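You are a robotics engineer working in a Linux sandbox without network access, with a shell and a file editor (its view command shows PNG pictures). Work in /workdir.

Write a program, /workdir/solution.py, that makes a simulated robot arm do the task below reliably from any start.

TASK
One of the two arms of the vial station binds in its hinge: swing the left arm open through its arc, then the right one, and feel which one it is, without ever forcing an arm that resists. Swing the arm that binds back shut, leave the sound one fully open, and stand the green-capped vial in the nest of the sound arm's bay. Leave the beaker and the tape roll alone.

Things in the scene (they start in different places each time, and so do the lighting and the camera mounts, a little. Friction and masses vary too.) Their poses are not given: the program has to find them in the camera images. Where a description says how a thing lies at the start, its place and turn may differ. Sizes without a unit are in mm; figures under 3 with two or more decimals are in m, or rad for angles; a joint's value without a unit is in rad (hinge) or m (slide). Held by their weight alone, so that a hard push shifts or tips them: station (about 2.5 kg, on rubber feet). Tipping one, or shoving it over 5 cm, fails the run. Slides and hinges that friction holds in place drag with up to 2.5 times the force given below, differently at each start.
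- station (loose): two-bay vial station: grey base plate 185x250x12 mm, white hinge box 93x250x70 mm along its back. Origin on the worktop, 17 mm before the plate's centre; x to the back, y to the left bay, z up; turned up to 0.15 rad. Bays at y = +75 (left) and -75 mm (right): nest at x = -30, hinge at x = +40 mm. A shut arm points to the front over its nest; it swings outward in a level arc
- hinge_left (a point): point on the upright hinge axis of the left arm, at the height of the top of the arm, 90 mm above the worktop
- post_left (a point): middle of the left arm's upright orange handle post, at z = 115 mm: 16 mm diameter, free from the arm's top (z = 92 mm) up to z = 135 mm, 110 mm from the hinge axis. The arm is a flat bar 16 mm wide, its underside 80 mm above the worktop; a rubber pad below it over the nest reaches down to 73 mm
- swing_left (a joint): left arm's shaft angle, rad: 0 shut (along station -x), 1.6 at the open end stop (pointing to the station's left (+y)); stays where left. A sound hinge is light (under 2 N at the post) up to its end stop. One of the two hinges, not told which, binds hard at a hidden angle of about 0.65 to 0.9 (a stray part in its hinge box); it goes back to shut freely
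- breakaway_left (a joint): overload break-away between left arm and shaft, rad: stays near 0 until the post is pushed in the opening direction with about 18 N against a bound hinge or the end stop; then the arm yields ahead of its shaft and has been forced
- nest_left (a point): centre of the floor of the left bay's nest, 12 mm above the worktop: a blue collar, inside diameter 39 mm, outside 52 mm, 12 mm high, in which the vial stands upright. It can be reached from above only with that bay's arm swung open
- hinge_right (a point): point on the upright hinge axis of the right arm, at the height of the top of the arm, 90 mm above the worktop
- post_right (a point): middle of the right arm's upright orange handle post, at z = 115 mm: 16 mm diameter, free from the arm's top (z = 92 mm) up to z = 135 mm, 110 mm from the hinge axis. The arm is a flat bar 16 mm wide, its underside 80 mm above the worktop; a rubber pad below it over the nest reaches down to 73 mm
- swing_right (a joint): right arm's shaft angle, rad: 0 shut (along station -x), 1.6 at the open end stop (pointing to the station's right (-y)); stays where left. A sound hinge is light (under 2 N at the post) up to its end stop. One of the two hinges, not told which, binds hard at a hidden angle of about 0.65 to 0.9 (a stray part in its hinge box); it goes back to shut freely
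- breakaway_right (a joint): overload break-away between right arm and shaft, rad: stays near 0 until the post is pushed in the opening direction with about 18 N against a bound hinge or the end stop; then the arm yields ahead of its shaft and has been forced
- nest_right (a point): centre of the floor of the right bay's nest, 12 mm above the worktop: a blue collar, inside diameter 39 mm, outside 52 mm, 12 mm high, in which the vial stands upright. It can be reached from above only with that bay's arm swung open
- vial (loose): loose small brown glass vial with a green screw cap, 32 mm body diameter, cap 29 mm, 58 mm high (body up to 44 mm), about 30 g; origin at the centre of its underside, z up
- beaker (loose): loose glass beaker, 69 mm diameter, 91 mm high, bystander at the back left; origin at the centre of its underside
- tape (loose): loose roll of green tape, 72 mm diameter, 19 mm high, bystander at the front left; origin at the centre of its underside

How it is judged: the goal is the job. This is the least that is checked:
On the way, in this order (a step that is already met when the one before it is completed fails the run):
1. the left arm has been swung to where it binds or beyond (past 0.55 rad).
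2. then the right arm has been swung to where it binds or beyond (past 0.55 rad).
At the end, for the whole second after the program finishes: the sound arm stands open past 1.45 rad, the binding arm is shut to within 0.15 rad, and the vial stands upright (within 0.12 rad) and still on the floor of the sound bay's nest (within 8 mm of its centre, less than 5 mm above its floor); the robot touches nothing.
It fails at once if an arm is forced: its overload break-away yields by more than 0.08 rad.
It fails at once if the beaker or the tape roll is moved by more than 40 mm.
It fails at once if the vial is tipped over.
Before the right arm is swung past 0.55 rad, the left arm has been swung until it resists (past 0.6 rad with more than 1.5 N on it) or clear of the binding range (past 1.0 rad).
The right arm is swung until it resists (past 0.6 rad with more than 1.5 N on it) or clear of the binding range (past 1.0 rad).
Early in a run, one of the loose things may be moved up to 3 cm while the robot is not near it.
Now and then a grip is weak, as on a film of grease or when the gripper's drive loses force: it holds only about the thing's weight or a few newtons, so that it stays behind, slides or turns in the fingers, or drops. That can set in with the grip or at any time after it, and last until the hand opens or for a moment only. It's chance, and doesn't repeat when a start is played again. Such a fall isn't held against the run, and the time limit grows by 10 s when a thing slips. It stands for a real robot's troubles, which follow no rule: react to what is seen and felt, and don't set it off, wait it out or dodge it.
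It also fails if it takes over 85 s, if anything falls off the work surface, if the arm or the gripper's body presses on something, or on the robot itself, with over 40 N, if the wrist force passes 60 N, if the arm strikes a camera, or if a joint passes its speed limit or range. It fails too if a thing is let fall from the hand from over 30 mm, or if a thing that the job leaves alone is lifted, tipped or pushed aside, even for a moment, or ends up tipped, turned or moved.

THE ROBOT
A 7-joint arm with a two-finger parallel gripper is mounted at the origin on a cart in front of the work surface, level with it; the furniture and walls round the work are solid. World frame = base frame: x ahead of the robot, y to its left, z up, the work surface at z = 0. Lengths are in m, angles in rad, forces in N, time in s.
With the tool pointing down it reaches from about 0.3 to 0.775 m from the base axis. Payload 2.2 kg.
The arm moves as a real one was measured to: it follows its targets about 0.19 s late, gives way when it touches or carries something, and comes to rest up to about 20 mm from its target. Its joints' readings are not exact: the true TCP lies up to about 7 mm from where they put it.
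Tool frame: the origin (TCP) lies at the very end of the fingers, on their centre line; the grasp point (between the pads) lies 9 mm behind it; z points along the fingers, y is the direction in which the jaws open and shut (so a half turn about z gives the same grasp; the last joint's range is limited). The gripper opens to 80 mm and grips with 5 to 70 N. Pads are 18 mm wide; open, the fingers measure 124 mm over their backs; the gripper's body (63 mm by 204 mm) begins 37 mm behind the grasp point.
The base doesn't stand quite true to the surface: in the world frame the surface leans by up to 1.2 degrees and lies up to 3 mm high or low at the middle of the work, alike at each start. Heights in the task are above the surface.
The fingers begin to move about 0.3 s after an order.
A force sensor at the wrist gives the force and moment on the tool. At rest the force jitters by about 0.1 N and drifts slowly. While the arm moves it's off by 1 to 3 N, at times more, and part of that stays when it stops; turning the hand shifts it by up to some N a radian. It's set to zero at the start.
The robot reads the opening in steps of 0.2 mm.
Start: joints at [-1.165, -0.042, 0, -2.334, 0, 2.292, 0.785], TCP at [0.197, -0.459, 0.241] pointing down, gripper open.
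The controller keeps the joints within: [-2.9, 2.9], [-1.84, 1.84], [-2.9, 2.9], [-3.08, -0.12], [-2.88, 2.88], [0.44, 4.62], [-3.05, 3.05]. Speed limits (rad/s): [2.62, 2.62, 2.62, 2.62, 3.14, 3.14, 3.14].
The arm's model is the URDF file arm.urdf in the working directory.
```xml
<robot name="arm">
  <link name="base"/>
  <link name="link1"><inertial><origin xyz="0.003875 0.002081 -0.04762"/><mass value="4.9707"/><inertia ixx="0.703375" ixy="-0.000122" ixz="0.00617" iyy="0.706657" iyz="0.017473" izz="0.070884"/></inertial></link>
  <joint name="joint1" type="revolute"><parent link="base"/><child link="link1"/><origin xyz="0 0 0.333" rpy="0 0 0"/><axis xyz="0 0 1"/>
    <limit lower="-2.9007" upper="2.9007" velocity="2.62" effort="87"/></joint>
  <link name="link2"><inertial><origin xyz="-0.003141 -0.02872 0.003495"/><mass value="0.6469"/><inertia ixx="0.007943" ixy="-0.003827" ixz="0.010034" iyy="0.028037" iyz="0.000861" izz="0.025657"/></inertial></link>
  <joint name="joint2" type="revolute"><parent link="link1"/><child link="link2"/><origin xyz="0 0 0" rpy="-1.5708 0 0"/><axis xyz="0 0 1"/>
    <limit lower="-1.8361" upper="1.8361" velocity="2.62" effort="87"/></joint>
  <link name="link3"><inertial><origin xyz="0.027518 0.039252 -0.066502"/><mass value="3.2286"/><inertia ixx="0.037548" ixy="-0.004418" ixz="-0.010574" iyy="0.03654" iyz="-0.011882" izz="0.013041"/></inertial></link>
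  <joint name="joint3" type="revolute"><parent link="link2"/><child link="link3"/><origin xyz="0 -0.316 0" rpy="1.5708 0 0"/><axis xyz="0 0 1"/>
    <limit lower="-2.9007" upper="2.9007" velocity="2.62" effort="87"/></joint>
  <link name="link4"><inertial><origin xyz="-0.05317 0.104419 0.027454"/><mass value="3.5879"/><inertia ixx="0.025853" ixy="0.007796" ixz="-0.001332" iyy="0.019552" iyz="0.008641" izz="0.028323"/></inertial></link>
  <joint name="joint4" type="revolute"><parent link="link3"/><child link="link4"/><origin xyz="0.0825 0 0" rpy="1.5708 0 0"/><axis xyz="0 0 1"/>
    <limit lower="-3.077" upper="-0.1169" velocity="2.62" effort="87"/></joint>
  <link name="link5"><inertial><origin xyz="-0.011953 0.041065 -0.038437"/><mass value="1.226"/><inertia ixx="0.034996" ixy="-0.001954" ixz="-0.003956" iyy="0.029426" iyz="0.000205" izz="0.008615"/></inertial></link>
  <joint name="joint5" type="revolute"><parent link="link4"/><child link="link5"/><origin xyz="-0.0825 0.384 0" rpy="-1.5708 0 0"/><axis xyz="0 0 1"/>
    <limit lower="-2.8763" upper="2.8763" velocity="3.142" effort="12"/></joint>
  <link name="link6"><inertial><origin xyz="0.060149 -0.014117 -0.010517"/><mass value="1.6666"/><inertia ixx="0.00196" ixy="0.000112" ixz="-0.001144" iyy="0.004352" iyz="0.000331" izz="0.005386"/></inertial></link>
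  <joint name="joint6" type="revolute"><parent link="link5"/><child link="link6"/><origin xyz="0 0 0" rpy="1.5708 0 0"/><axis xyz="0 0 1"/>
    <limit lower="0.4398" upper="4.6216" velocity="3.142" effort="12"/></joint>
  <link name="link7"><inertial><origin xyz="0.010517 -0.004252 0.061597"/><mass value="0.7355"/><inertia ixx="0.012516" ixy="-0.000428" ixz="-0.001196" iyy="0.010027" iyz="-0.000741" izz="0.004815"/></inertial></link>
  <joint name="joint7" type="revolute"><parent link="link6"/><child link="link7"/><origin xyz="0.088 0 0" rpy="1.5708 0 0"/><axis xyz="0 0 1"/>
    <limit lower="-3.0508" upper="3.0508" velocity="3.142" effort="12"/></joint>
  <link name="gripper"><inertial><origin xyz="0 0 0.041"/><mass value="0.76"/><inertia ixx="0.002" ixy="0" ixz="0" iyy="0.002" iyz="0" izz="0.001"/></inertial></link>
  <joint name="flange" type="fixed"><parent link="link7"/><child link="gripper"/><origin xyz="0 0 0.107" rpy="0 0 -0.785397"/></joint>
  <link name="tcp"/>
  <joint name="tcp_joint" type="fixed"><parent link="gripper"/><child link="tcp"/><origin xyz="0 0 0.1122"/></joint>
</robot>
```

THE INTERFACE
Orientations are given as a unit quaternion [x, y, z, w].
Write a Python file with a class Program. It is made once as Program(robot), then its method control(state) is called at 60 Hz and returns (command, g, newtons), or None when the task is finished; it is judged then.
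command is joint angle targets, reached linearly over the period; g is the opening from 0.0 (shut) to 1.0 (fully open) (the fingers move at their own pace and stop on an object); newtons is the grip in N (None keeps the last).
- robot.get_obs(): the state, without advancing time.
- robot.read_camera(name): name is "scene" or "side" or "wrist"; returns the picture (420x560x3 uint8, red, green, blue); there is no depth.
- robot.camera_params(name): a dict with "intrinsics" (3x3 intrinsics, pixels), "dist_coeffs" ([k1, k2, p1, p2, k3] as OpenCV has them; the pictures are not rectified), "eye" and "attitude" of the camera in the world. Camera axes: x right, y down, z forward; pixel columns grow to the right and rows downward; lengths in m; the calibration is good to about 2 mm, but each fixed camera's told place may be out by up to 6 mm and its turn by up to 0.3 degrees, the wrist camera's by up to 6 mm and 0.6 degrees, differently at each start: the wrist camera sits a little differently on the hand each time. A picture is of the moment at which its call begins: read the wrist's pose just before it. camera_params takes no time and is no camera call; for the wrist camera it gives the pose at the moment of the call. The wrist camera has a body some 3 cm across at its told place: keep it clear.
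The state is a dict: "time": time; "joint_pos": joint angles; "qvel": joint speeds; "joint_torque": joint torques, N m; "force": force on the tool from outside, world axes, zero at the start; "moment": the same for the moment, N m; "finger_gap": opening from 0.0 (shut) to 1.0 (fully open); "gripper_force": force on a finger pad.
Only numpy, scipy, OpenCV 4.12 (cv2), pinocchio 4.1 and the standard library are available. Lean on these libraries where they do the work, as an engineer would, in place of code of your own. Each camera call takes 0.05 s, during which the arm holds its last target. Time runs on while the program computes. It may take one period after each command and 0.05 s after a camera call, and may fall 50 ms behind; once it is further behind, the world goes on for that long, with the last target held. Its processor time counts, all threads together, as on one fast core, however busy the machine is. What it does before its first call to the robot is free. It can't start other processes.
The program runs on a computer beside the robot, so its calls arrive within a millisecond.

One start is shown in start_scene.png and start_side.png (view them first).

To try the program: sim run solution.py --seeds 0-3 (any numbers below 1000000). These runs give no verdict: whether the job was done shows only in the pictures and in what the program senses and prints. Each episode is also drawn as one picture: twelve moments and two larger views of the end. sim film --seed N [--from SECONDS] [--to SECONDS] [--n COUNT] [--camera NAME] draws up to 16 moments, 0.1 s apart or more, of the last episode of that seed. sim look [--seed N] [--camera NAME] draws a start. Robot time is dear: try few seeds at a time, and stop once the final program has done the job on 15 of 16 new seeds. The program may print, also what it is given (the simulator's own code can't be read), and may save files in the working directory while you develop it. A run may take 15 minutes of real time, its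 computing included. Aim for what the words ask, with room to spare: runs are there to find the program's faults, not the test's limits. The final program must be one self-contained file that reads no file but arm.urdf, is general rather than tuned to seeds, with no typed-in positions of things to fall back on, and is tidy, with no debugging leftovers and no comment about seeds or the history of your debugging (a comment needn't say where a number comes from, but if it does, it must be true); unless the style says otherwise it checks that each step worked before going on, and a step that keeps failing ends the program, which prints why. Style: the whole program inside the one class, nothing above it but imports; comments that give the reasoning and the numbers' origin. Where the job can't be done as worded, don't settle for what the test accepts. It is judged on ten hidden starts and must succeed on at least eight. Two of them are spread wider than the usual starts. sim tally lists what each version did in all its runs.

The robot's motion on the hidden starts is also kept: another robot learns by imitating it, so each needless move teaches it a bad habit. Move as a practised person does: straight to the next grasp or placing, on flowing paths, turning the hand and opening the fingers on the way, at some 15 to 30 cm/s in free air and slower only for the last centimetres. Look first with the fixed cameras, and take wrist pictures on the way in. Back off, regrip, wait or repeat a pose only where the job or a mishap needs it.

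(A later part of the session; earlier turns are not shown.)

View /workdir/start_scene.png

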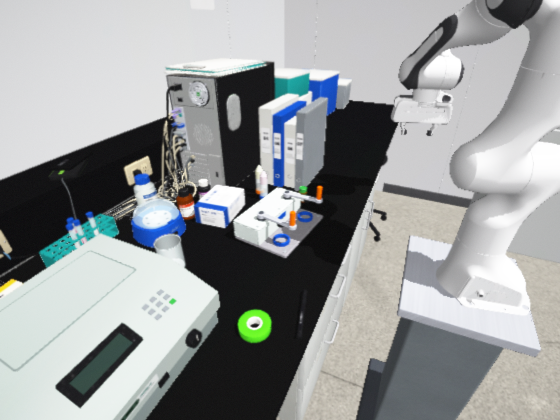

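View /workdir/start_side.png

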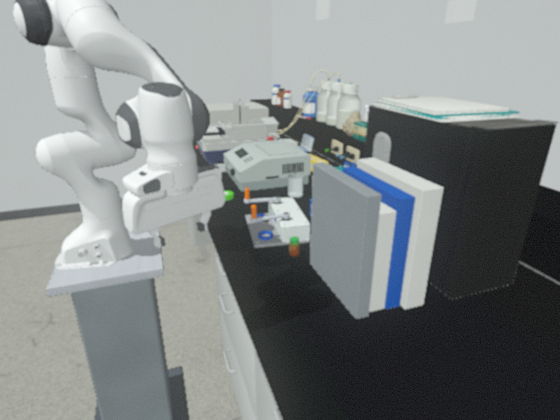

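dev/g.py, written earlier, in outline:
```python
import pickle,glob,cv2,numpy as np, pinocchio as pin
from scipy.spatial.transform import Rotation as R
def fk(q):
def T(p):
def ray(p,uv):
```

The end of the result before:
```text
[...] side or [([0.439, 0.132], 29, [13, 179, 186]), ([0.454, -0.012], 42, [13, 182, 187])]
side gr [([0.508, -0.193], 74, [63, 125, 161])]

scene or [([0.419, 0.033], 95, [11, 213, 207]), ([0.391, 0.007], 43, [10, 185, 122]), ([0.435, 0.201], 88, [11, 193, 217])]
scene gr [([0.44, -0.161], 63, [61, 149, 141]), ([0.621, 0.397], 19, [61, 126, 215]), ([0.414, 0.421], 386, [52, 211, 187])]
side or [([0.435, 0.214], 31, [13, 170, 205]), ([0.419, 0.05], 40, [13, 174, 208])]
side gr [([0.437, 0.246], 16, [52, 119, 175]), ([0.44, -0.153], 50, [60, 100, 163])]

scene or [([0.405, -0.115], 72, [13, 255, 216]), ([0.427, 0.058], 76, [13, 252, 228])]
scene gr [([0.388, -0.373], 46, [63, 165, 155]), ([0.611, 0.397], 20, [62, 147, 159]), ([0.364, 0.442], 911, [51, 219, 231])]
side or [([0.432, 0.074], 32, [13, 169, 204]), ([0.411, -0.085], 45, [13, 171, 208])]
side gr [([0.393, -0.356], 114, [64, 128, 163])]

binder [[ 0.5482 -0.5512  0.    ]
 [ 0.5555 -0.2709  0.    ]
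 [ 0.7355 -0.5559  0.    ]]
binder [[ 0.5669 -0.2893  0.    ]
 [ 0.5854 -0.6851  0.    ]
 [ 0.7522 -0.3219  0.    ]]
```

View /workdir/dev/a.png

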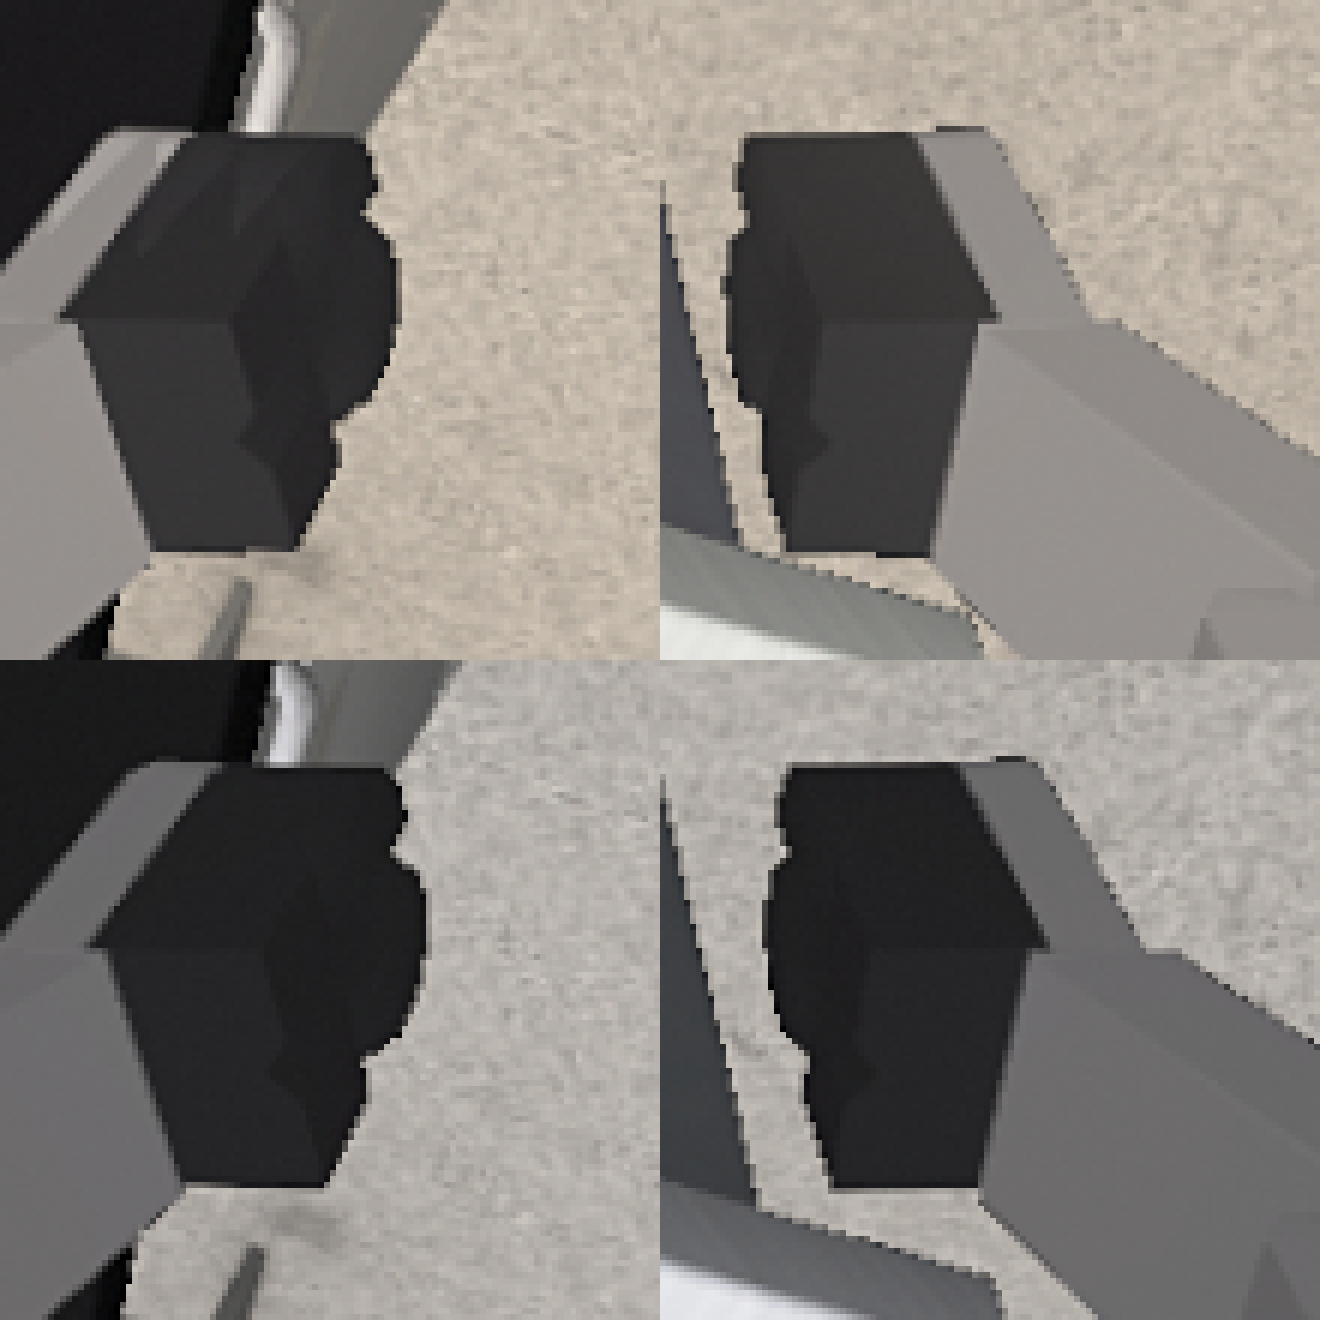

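```bash
cd /workdir; cat > dev/explore.py <<'E'
import numpy as np, cv2, pickle, time, pinocchio as pin
from scipy.spatial.transform import Rotation as R
class Program:
    def __init__(s, robot):
        s.m=pin.buildModelFromUrdf('arm.urdf'); s.d=s.m.createData(); s.f=s.m.getFrameId('tcp')
        s.r=robot; s.log=[]; s.pics=[]; s.g=s.run(); s.q=robot.get_obs()['joint_pos'].copy(); s.gap=1
    def fk(s,q):
        pin.framesForwardKinematics(s.m,s.d,q); return s.d.oMf[s.f].homogeneous.copy()
    def ik(s,p,yaw,q):
        Rd=R.from_euler('z',yaw).as_matrix()@np.diag([1,-1,-1.])
        for _ in range(3):
            F=s.fk(q); e=np.r_[p-F[:3,3],pin.log3(Rd@F[:3,:3].T)]
            J=pin.computeFrameJacobian(s.m,s.d,q,s.f,pin.LOCAL_WORLD_ALIGNED)
            J[:,2]=0
            q=q+np.linalg.lstsq(J,e,rcond=None)[0]
        return q
    def pic(s,n):
        o=s.r.get_obs(); p=s.r.camera_params(n); im=s.r.read_camera(n); s.pics.append((n,o,p,im)); return p,im
    def go(s,p,yaw,T,wait=0.8,every=9):
        a=s.x.copy(); b=np.r_[p,yaw]; t0=s.st['time']; tp=t0
        while s.st['time']<t0+T+wait:
            u=min(1,(s.st['time']-t0+1/60)/T); u=u**3*(10-15*u+6*u*u); s.x=a+(b-a)*u
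            s.q=s.ik(s.x[:3],s.x[3],s.q)
            yield
            if s.st['time']>tp+every: s.pic('wrist'); tp=s.st['time']
        s.pic('wrist')
    def run(s):
        s.pic('wrist'); s.pic('side'); p,im=s.pic('scene')
        k,l,st,c=cv2.connectedComponentsWithStats(cv2.inRange(cv2.cvtColor(im,cv2.COLOR_RGB2HSV),(5,150,130),(22,255,255)))
        n=cv2.undistortPoints(c[1:][st[1:,4]>50].reshape(-1,1,2),p['intrinsics'],p['dist_coeffs']).reshape(-1,2)
        r=R.from_quat(p['attitude']).apply(np.c_[n,np.ones(len(n))]); P=p['eye']+r*((.113-p['eye'][2])/r[:,2:])
        P=P[(P[:,0]>.35)&(P[:,0]<.56)&(abs(P[:,1])<.3)]; P=P[np.argsort(-P[:,1])]; print(P)
        L,Rr=P[0],P[1]
        F=s.fk(s.q); s.x=np.r_[F[:3,3],np.arctan2(F[1,0],F[0,0])]
        yield
        yield from s.go(L+[0,0,.11],0,3.2,1.0,.4)
        yield from s.go(L+[0,0,.06],0,1)
        yield from s.go(L+[.03,0.03,.07],-1.2,1.6)
        yield from s.go(L+[.03,-0.06,.07],0,1.8)
        yield from s.go(Rr+[.0,0.0,.06],0,1)
        yield from s.go(Rr+[.03,-0.03,.07],1.2,1.6)
        yield from s.go(Rr+[.035,-0.03,.07],1.2,.4)
        yield from s.go(Rr+[.035,-0.025,.07],1.2,.4)
        yield from s.go(np.r_[.40,-.2,.2],0,1.6)
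        s.pic('side');s.pic('scene')
        pickle.dump((s.log,s.pics),open('/workdir/dev/ex_%d.pkl'%int(time.time()*1000),'wb'))
    def control(s,st):
        s.st=st
        try: next(s.g)
        except StopIteration: return None
        s.log.append((st,s.q.copy(),s.x.copy()))
        return s.q,s.gap,20
E
sim run dev/explore.py --seeds 3-4; python3 -c "import matplotlib; print(matplotlib.__version__)"
cat > dev/v.py <<'E'
import sys; sys.path.insert(0,'dev')
from g import *
log,pics=pickle.load(open(sorted(glob.glob('dev/ex_*'))[0],'rb'))
W=[p[3][:,:,::-1] for p in pics if p[0]=='wrist'][3:]
W=W[:6]+W[-10:]
cv2.imwrite('dev/a.png',np.vstack([np.hstack(W[i:i+4]) for i in range(0,16,4)]))
for st,q,x in log[::10]:
    F=fk(st['joint_pos']); print('%.2f'%st['time'],x,((F[:3,3]-x[:3])*1000).round(1),((st['joint_pos']-q)*1000).round(0),st['force'].round(1))
E
python3 dev/v.py
```

View /workdir/dev/a.png

```text
seed 3: ran (21.72 s)
  peaks (forces smoothed over 0.04 s; joint_speed as a share of its limit): {'wrist_N': 2.09, 'joint_speed': 0.47}
  printed:
    [[0.46921448 0.21207781 0.113     ]
     [0.4753296  0.0413069  0.113     ]]
seed 4: ran (21.72 s)
  peaks (forces smoothed over 0.04 s; joint_speed as a share of its limit): {'wrist_N': 2.21, 'joint_speed': 0.51}
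  printed:
    [[0.44176761 0.2454127  0.113     ]
     [0.42257878 0.07775137 0.113     ]]
seed 3 drawn, picture: /workdir/pics/film_16_3.png
seed 4 drawn, picture: /workdir/pics/film_16_4.png
2 run
0.00 [ 0.1973 -0.4591  0.2387 -1.165 ] [0. 0. 0.] [0. 0. 0. 0. 0. 0. 0.] [0. 0. 0.]
0.32 [ 0.1976 -0.4582  0.2386 -1.1635] [-0.4 -0.8 -0.3] [-1.  5.  0.  6. -0. -7.  0.] [-0.3  0.3 -0.2]
0.48 [ 0.1999 -0.4527  0.2385 -1.1538] [-2.7 -6.2 -1.2] [-10.  18.   0.  21.   0. -10.   1.] [ 0.1 -0.3  0. ]
0.70 [ 0.2077 -0.4332  0.2381 -1.1201] [ -8.2 -21.8  -3.3] [-34.  58.  -0.  62.  -0. -18.   4.] [0.1 0.1 0. ]
0.87 [ 0.2185 -0.4068  0.2374 -1.0742] [-11.7 -37.1  -6.7] [-57. 102.   0. 104.  -0. -27.   4.] [ 0.5  0.2 -0.9]
1.08 [ 0.2386 -0.3569  0.2363 -0.9877] [-14.7 -54.   -7.7] [-90. 144.   0. 142.  -0. -34.  -6.] [ 0.5 -0.9 -1.9]
1.25 [ 0.2586 -0.3077  0.2351 -0.9023] [-18.9 -68.1  -6.4] [-132.  165.    1.  158.   -0.  -32.  -30.] [-0.9 -1.4  0.8]
1.42 [ 0.2816 -0.2509  0.2338 -0.8035] [-19.6 -74.5  -5.6] [-166.  163.    1.  147.   -0.  -26.  -61.] [ 0.7 -0.7  0.2]
1.63 [ 0.3147 -0.1693  0.2319 -0.6619] [-23.5 -83.2  -3.4] [-224.  125.    4.  107.   -0.  -21.  -98.] [-1.6 -2.3  0.6]
1.80 [ 0.3412 -0.1039  0.2304 -0.5484] [-23.3 -79.9  -2.3] [-232.   62.    4.   53.   -0.  -25. -104.] [ 0.5 -0.6 -0.3]
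2.02 [ 0.3749 -0.0206  0.2284 -0.4038] [-28.6 -77.5   0.3] [-226.  -39.    6.  -26.   -0.  -39.  -92.] [-0.9  0.2  0.7]
2.18 [ 0.399   0.0387  0.227  -0.3009] [-33.5 -70.3   1.6] [-188. -111.    6.  -92.   -0.  -29.  -68.] [-0.7  0.4 -1. ]
2.40 [ 0.426   0.1054  0.2255 -0.1852] [-37.3 -61.2   4.1] [-134. -155.    6. -141.   -0.  -15.  -29.] [-1.6 -0.8  1.9]
2.57 [ 0.4425  0.1462  0.2245 -0.1143] [-33.5 -54.5   5.1] [-104. -148.    6. -143.    0.   -4.  -21.] [-1.5  0.  -0.3]
2.78 [ 0.4578  0.184   0.2237 -0.0487] [-24.6 -37.9   2.5] [ -62. -105.    6. -115.    0.    8.   -9.] [0.1 0.6 0.1]
2.95 [ 0.4648  0.2013  0.2233 -0.0187] [-17.7 -27.3  -0.9] [-43. -71.   6. -88.   0.  15.  -5.] [-0.9 -0.1 -0.8]
3.17 [ 0.4687  0.2109  0.223  -0.002 ] [ -8.9 -11.5  -3.5] [-19. -30.   6. -48.   0.  20.  -2.] [-0.6  1.  -0.4]
3.33 [ 0.4692  0.2121  0.223  -0.    ] [-4.5 -5.2 -4.9] [-11. -10.   6. -28.   0.  20.  -2.] [-0.3 -0.3 -0.3]
3.50 [0.4692 0.2121 0.223  0.    ] [-2.4 -3.2 -5.1] [ -9.  -3.   6. -19.   0.  20.  -2.] [-0.6 -0.1 -0.2]
3.72 [0.4692 0.2121 0.223  0.    ] [-2.1 -3.  -4.9] [-10.  -2.   6. -19.   0.  20.  -2.] [-0.7 -0.  -0.1]
3.88 [0.4692 0.2121 0.223  0.    ] [-2.1 -3.1 -4.9] [-10.  -2.   6. -19.   0.  20.  -2.] [-0.6 -0.  -0.2]
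4.10 [0.4692 0.2121 0.223  0.    ] [-2.1 -3.1 -4.9] [-10.  -2.   6. -19.   0.  20.  -2.] [-0.8  0.  -0.2]
4.27 [0.4692 0.2121 0.223  0.    ] [-2.1 -3.  -4.9] [-10.  -2.   6. -19.   0.  20.  -2.] [-0.6  0.1 -0.2]
4.53 [0.4692 0.2121 0.2217 0.    ] [-2.1 -3.  -3.6] [ -9.  -4.   6. -17.   0.  17.  -2.] [-0.8 -0.  -0.1]
4.70 [0.4692 0.2121 0.2137 0.    ] [-2.2 -3.1  4.1] [ -9. -17.   6. -11.   0.  -3.  -2.] [-0.6  0.1  0.3]
4.87 [0.4692 0.2121 0.1996 0.    ] [-3.  -3.4 14.3] [ -9. -34.   6.  -0.   0. -39.  -2.] [-0.7  0.7  0.1]
5.03 [0.4692 0.2121 0.1848 0.    ] [-2.8 -3.3 18.8] [-10. -40.   6.   9.   0. -62.  -2.] [-0.3  0.1 -0.5]
5.20 [0.4692 0.2121 0.1753 0.    ] [-1.1 -2.5 13. ] [ -9. -24.   6.  13.   0. -52.  -2.] [-0.8 -0.1 -0.4]
5.37 [0.4692 0.2121 0.173  0.    ] [-0.5 -2.2  2. ] [ -9.  -0.   6.  12.   0. -31.  -2.] [ 0.   0.1 -0.2]
5.53 [0.4692 0.2121 0.173  0.    ] [-0.4 -2.2 -3.3] [-10.  12.   6.  12.   0. -22.  -2.] [-0.4  0.2 -0.6]
5.70 [0.4692 0.2121 0.173  0.    ] [-0.3 -2.1 -3.4] [ -9.  12.   6.  12.   0. -22.  -2.] [-0.5  0.1 -0.2]
5.87 [0.4692 0.2121 0.173  0.    ] [-0.3 -2.1 -3.4] [ -9.  12.   6.  12.   0. -22.  -2.] [-0.4  0.1 -0.1]
6.03 [0.4692 0.2121 0.173  0.    ] [-0.3 -2.1 -3.4] [-10.  12.   6.  12.   0. -22.  -2.] [-0.4  0.1 -0. ]
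6.20 [ 0.4692  0.2121  0.173  -0.    ] [-0.3 -2.1 -3.4] [-10.  12.   6.  12.   0. -22.  -2.] [-0.5  0.  -0. ]
6.42 [ 0.47    0.2128  0.1732 -0.0296] [-1.  -2.9 -3.6] [-10.  10.   6.   8.   0. -20. -32.] [-0.5  0.1 -0.2]
6.58 [ 0.4723  0.2152  0.174  -0.1242] [-3.3 -5.2 -4.4] [ -12.    4.    6.   -3.    0.  -15. -115.] [-0.6  0.3  0.2]
6.75 [ 0.4765  0.2193  0.1754 -0.29  ] [-7.3 -9.1 -5.6] [ -16.   -7.    6.  -23.    0.   -5. -203.] [-0.1  0.5  0.1]
6.92 [ 0.4819  0.2247  0.1772 -0.5067] [-10.8 -11.8  -5.2] [ -18.  -21.    6.  -42.    0.    6. -270.] [ 0.4 -0.4 -0. ]
7.08 [ 0.4877  0.2306  0.1792 -0.7391] [-11.9 -11.8  -4. ] [ -17.  -30.    6.  -54.    0.   19. -296.] [ 0.3  0.  -0.1]
7.25 [ 0.4929  0.2358  0.1809 -0.9481] [-10.9 -10.5  -4.2] [ -15.  -30.    6.  -57.    0.   31. -278.] [-0.   0.3 -0.3]
7.42 [ 0.4967  0.2396  0.1822 -1.1007] [-8.5 -8.4 -4.8] [ -13.  -24.    6.  -52.    0.   38. -219.] [-0.2  0.3 -0.6]
7.58 [ 0.4987  0.2416  0.1828 -1.1807] [-5.8 -6.3 -4.9] [ -12.  -15.    6.  -40.    0.   35. -138.] [ 0.1 -0.1 -0.5]
7.75 [ 0.4992  0.2421  0.183  -1.1999] [-3.3 -4.6 -4.6] [-11.  -8.   6. -29.   0.  30. -63.] [-0.2  0.  -0.2]
7.92 [ 0.4992  0.2421  0.183  -1.2   ] [-2.  -3.9 -4.6] [-11.  -4.   6. -23.   0.  28. -30.] [-0.2 -0.1 -0.1]
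8.08 [ 0.4992  0.2421  0.183  -1.2   ] [-1.9 -3.9 -4.7] [-11.  -4.   6. -22.   0.  28. -24.] [-0.  -0.2 -0.3]
8.25 [ 0.4992  0.2421  0.183  -1.2   ] [-1.9 -3.9 -4.7] [-11.  -4.   6. -22.   0.  28. -23.] [-0.1 -0.1 -0.3]
8.42 [ 0.4992  0.2421  0.183  -1.2   ] [-1.9 -3.9 -4.7] [-11.  -4.   6. -22.   0.  28. -23.] [-0.1 -0.2 -0.3]
8.58 [ 0.4992  0.2421  0.183  -1.2   ] [-1.9 -3.9 -4.7] [-11.  -4.   6. -22.   0.  28. -23.] [-0.1 -0.1 -0.2]
8.80 [ 0.4992  0.241   0.183  -1.1862] [-1.9 -2.8 -4.7] [ -9.  -2.   6. -21.   0.  27.  -7.] [-0.1 -0.1 -0.2]
8.97 [ 0.4992  0.2366  0.183  -1.127 ] [-1.9  1.6 -4.7] [ -2.   2.   6. -14.   0.  25.  59.] [-0.  -0.2 -0.3]
9.13 [ 0.4992  0.2278  0.183  -1.0102] [-1.8  9.9 -4.8] [ 13.  12.   5.  -0.   0.  20. 152.] [-0.1  0.3 -0.8]
9.30 [ 0.4992  0.2152  0.183  -0.8419] [ 0.3 17.6 -4.8] [ 29.  25.   0.  18.   0.  14. 226.] [-0.6 -0.3  0.5]
9.47 [ 0.4992  0.2002  0.183  -0.6416] [ 4.1 21.2 -6. ] [ 34.  39.  -1.  36.   0.   8. 273.] [-0.1 -0.3  0.7]
9.63 [ 0.4992  0.1848  0.183  -0.4358] [ 6.7 21.1 -8.8] [ 34.  52.  -2.  48.   0.   2. 286.] [-0.9  0.4  0.3]
9.80 [ 0.4992  0.171   0.183  -0.2519] [ 7.5 18.7 -9.9] [ 31.  56.  -2.  50.   0.  -3. 265.] [-0.9  0.6  0.2]
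9.97 [ 0.4992  0.1605  0.183  -0.1128] [ 7.2 14.5 -9.1] [ 24.  51.  -2.  45.   0.  -6. 212.] [-0.3 -0.8 -1.2]
10.13 [ 0.4992  0.1544  0.183  -0.0309] [ 6.4  9.5 -8.1] [ 16.  43.  -2.  38.   0.  -8. 141.] [-0.9  0.2 -0.1]
10.30 [ 0.4992  0.1522  0.183  -0.0019] [ 5.6  5.  -7.6] [ 9. 37. -2. 32.  0. -8. 70.] [-0.8 -0.7  0.3]
10.47 [0.4992 0.1521 0.183  0.    ] [ 4.9  3.  -7.4] [ 5. 34. -2. 28.  0. -8. 29.] [-0.9  0.  -0.4]
10.63 [0.4992 0.1521 0.183  0.    ] [ 4.6  2.9 -7.5] [ 5. 33. -2. 27.  0. -8. 19.] [-0.8  0.1 -0.3]
10.80 [0.4992 0.1521 0.183  0.    ] [ 4.6  2.9 -7.5] [ 5. 33. -2. 27.  0. -8. 18.] [-0.6  0.2 -0.2]
10.97 [0.4992 0.1521 0.183  0.    ] [ 4.6  2.9 -7.5] [ 5. 33. -2. 27.  0. -8. 18.] [-0.6  0.2 -0.2]
11.13 [0.4992 0.1521 0.183  0.    ] [ 4.6  2.9 -7.5] [ 5. 33. -2. 27.  0. -8. 18.] [-0.5  0.2 -0.3]
11.35 [0.4988 0.1499 0.1828 0.    ] [ 5.   5.  -7.3] [  9.  36.  -2.  31.   0. -10.  21.] [-0.6  0.2 -0.2]
11.52 [0.4953 0.134  0.1814 0.    ] [ 8.  20.  -6.2] [ 35.  52.  -2.  56.   0. -21.  47.] [-0.5  0.9 -0.2]
11.68 [0.4888 0.1036 0.1786 0.    ] [12.  38.9 -5.2] [ 71.  72.  -2.  89.   0. -39.  80.] [-0.4  1.3 -0.1]
11.85 [0.4816 0.0703 0.1756 0.    ] [15.1 43.1 -5. ] [ 82.  78.  -3.  97.   0. -46.  90.] [ 0.1  1.1 -1.2]
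12.02 [0.4767 0.0477 0.1736 0.    ] [13.7 28.7 -5.9] [ 58.  67.  -3.  77.   0. -39.  68.] [ 0.2 -0.7 -0.8]
12.18 [0.4753 0.0413 0.173  0.    ] [ 8.2  7.6 -6.8] [ 18.  48.  -4.  48.   0. -28.  29.] [-1.2 -1.5  0.1]
12.35 [0.4753 0.0413 0.173  0.    ] [ 4.3 -0.9 -6.7] [  1.  35.  -4.  32.   0. -23.  14.] [-0.5 -0.5 -0.2]
12.52 [0.4753 0.0413 0.173  0.    ] [ 3.4 -0.9 -6.3] [  1.  32.  -3.  28.   0. -23.  14.] [-0.6 -0.1 -0.2]
12.68 [0.4753 0.0413 0.173  0.    ] [ 3.4 -0.9 -6.2] [  1.  32.  -3.  28.   0. -22.  14.] [-0.5  0.1 -0.3]
12.85 [0.4753 0.0413 0.173  0.    ] [ 3.4 -0.9 -6.3] [  1.  32.  -3.  28.   0. -22.  14.] [-0.6  0.  -0.3]
13.02 [0.4753 0.0413 0.173  0.    ] [ 3.4 -0.9 -6.3] [  1.  32.  -3.  28.   0. -22.  14.] [-0.6  0.1 -0.2]
13.23 [0.4759 0.0407 0.1732 0.0241] [ 2.8 -0.3 -6.5] [  2.  31.  -3.  26.   0. -22.  38.] [-0.7 -0.1 -0.3]
13.40 [0.4781 0.0385 0.1739 0.1114] [ 0.6  1.9 -7.2] [  7.  27.  -3.  19.   0. -18. 108.] [-0.8 -0.1  0.1]
13.57 [0.4821 0.0345 0.1753 0.2707] [-3.2  5.8 -8.4] [ 16.  21.  -3.   6.   0. -11. 196.] [-1.4  0.1 -1.2]
13.73 [0.4874 0.0292 0.177  0.4837] [ -8.    8.4 -10. ] [ 22.  12.  -3. -11.   0.  -2. 268.] [-0.9 -0.5 -0.5]
13.90 [0.4932 0.0234 0.179  0.7164] [-10.3   8.2  -9.5] [ 22.   2.  -3. -24.   0.   8. 299.] [-0.8 -0.5 -0.7]
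14.07 [0.4986 0.0181 0.1807 0.9294] [-10.2   7.   -7.1] [ 19.  -8.  -3. -32.   0.  17. 284.] [-3.2 -0.1  0.5]
14.23 [0.5025 0.0141 0.1821 1.0886] [-9.   5.3 -4.7] [ 15. -14.  -3. -35.   0.  24. 227.] [-0.9 -1.  -0.4]
14.40 [0.5047 0.0119 0.1828 1.1759] [-6.8  3.6 -3.7] [ 11. -13.  -3. -32.   0.  27. 144.] [-0.9 -0.5  0.1]
14.57 [0.5053 0.0113 0.183  1.1997] [-4.3  2.2 -3.8] [  8.  -7.  -3. -25.   0.  28.  65.] [-0.8 -0.9 -0.1]
14.73 [0.5053 0.0113 0.183  1.2   ] [-3.   1.9 -4.1] [  7.  -3.  -3. -21.   0.  28.  27.] [-1.1 -0.1  0. ]
14.90 [0.5053 0.0113 0.183  1.2   ] [-2.7  1.9 -4.3] [  7.  -2.  -3. -20.   0.  28.  20.] [-1.1 -0.5 -0.4]
15.07 [0.5053 0.0113 0.183  1.2   ] [-2.7  1.9 -4.3] [  7.  -2.  -3. -20.   0.  28.  18.] [-1.1 -0.5 -0.3]
15.23 [0.5053 0.0113 0.183  1.2   ] [-2.7  1.9 -4.2] [  7.  -2.  -3. -20.   0.  28.  18.] [-1.1 -0.5 -0.4]
15.40 [0.5053 0.0113 0.183  1.2   ] [-2.7  1.9 -4.2] [  7.  -2.  -3. -20.   0.  28.  18.] [-1.1 -0.4 -0.3]
15.62 [0.5074 0.0113 0.183  1.2   ] [-4.8  1.9 -4.2] [  8.  -8.  -3. -27.   0.  30.  18.] [-1.  -0.4 -0.2]
15.78 [0.5102 0.0113 0.183  1.2   ] [-6.4  1.9 -3.8] [  8. -13.  -3. -34.   0.  33.  18.] [-0.8 -0.4 -0.4]
15.95 [0.5103 0.0113 0.183  1.2   ] [-3.9  2.  -3.6] [  8.  -8.  -4. -26.   0.  31.  18.] [-0.7 -0.5 -0. ]
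16.12 [0.5103 0.0113 0.183  1.2   ] [-2.7  2.  -4.1] [  8.  -3.  -3. -21.   0.  31.  18.] [-1.  -0.4 -0.3]
16.28 [0.5103 0.0113 0.183  1.2   ] [-2.5  2.  -4.4] [  8.  -2.  -3. -21.   0.  31.  18.] [-0.9 -0.5 -0.1]
16.45 [0.5103 0.0113 0.183  1.2   ] [-2.5  2.  -4.4] [  8.  -2.  -3. -21.   0.  31.  18.] [-0.9 -0.5 -0.1]
16.62 [0.5103 0.0113 0.183  1.2   ] [-2.5  2.  -4.4] [  8.  -2.  -3. -21.   0.  31.  18.] [-1.  -0.5 -0.1]
16.83 [0.5103 0.0138 0.183  1.2   ] [-2.5 -0.5 -4.4] [  3.  -2.  -3. -21.   0.  31.  13.] [-1.  -0.5 -0.1]
17.00 [0.5103 0.0163 0.183  1.2   ] [-2.5 -3.  -4.3] [ -2.  -3.  -3. -21.   0.  31.   8.] [-1.  -0.5 -0.1]
17.17 [0.5103 0.0163 0.183  1.2   ] [-2.4 -2.7 -4.3] [ -2.  -3.  -3. -21.   0.  30.   8.] [-0.8 -0.4 -0.3]
17.33 [0.5103 0.0163 0.183  1.2   ] [-2.4 -2.5 -4.3] [ -2.  -3.  -3. -21.   0.  30.   8.] [-0.9 -0.5 -0.2]
17.50 [0.5103 0.0163 0.183  1.2   ] [-2.4 -2.5 -4.3] [ -2.  -3.  -2. -21.   0.  30.   8.] [-0.9 -0.4 -0.1]
17.67 [0.5103 0.0163 0.183  1.2   ] [-2.4 -2.5 -4.3] [ -2.  -3.  -2. -21.   0.  30.   8.] [-0.9 -0.5 -0.1]
17.83 [0.5103 0.0163 0.183  1.2   ] [-2.4 -2.5 -4.3] [ -2.  -3.  -2. -21.   0.  30.   8.] [-1.  -0.5 -0. ]
18.05 [0.5081 0.012  0.1833 1.1759] [-0.2  1.9 -4.6] [  6.   4.  -2. -13.   0.  29.  -7.] [-1.  -0.4 -0.1]
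18.22 [ 0.5001 -0.0038  0.1846  1.0886] [ 7.6 16.9 -6. ] [ 36.  27.  -2.  14.   0.  24. -62.] [-0.4 -0.1  0.1]
18.38 [ 0.4854 -0.0325  0.1868  0.9294] [21.2 34.3 -8.9] [  73.   67.   -2.   58.    0.   17. -119.] [-0.8  0.7  0.6]
18.55 [ 0.4659 -0.0709  0.1899  0.7163] [ 32.8  44.7 -13.7] [ 101.  102.   -3.   87.    0.   14. -161.] [ 1.2  1.5 -0.5]
18.72 [ 0.4445 -0.1128  0.1931  0.4836] [ 37.2  46.4 -15.4] [ 115.  107.   -3.   86.   -0.   16. -180.] [-0.8  0.2 -1.7]
18.88 [ 0.4249 -0.1512  0.1962  0.2707] [ 34.9  40.2 -13.7] [ 109.   89.   -4.   65.   -0.   21. -173.] [-0.9  0.5 -1. ]
19.05 [ 0.4102 -0.1799  0.1984  0.1114] [ 27.2  28.3 -11.2] [  84.   65.   -5.   41.   -0.   25. -144.] [-1.  -0.   0.1]
19.22 [ 0.4022 -0.1957  0.1997  0.0241] [17.4 13.7 -9.1] [  48.   46.   -5.   24.   -0.   24. -100.] [-0.9 -1.3 -0.3]
19.38 [ 0.4    -0.1999  0.2     0.0003] [ 9.4  0.8 -7.7] [ 16.  37.  -5.  18.  -0.  23. -55.] [-0.7 -1.6 -0.2]
19.55 [ 0.4 -0.2  0.2  0. ] [ 6.5 -4.  -7.4] [  3.  35.  -5.  16.  -0.  22. -30.] [-0.2 -0.2 -0.3]
19.72 [ 0.4 -0.2  0.2  0. ] [ 6.3 -3.9 -7.5] [  3.  35.  -5.  16.  -0.  22. -22.] [-0.3  0.1 -0.2]
19.88 [ 0.4 -0.2  0.2  0. ] [ 6.3 -3.9 -7.5] [  3.  35.  -5.  16.  -0.  22. -21.] [-0.5  0.1 -0.2]
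20.05 [ 0.4 -0.2  0.2  0. ] [ 6.3 -3.9 -7.5] [  3.  35.  -5.  16.  -0.  22. -21.] [-0.5  0.1 -0.1]
20.22 [ 0.4 -0.2  0.2  0. ] [ 6.3 -3.9 -7.5] [  3.  35.  -5.  16.  -0.  22. -21.] [-0.5  0.2 -0.2]
Traceback (most recent call last):
  File "<string>", line 1, in <module>
    import matplotlib; print(matplotlib.__version__)
    ^^^^^^^^^^^^^^^^^
ModuleNotFoundError: No module named 'matplotlib'
```

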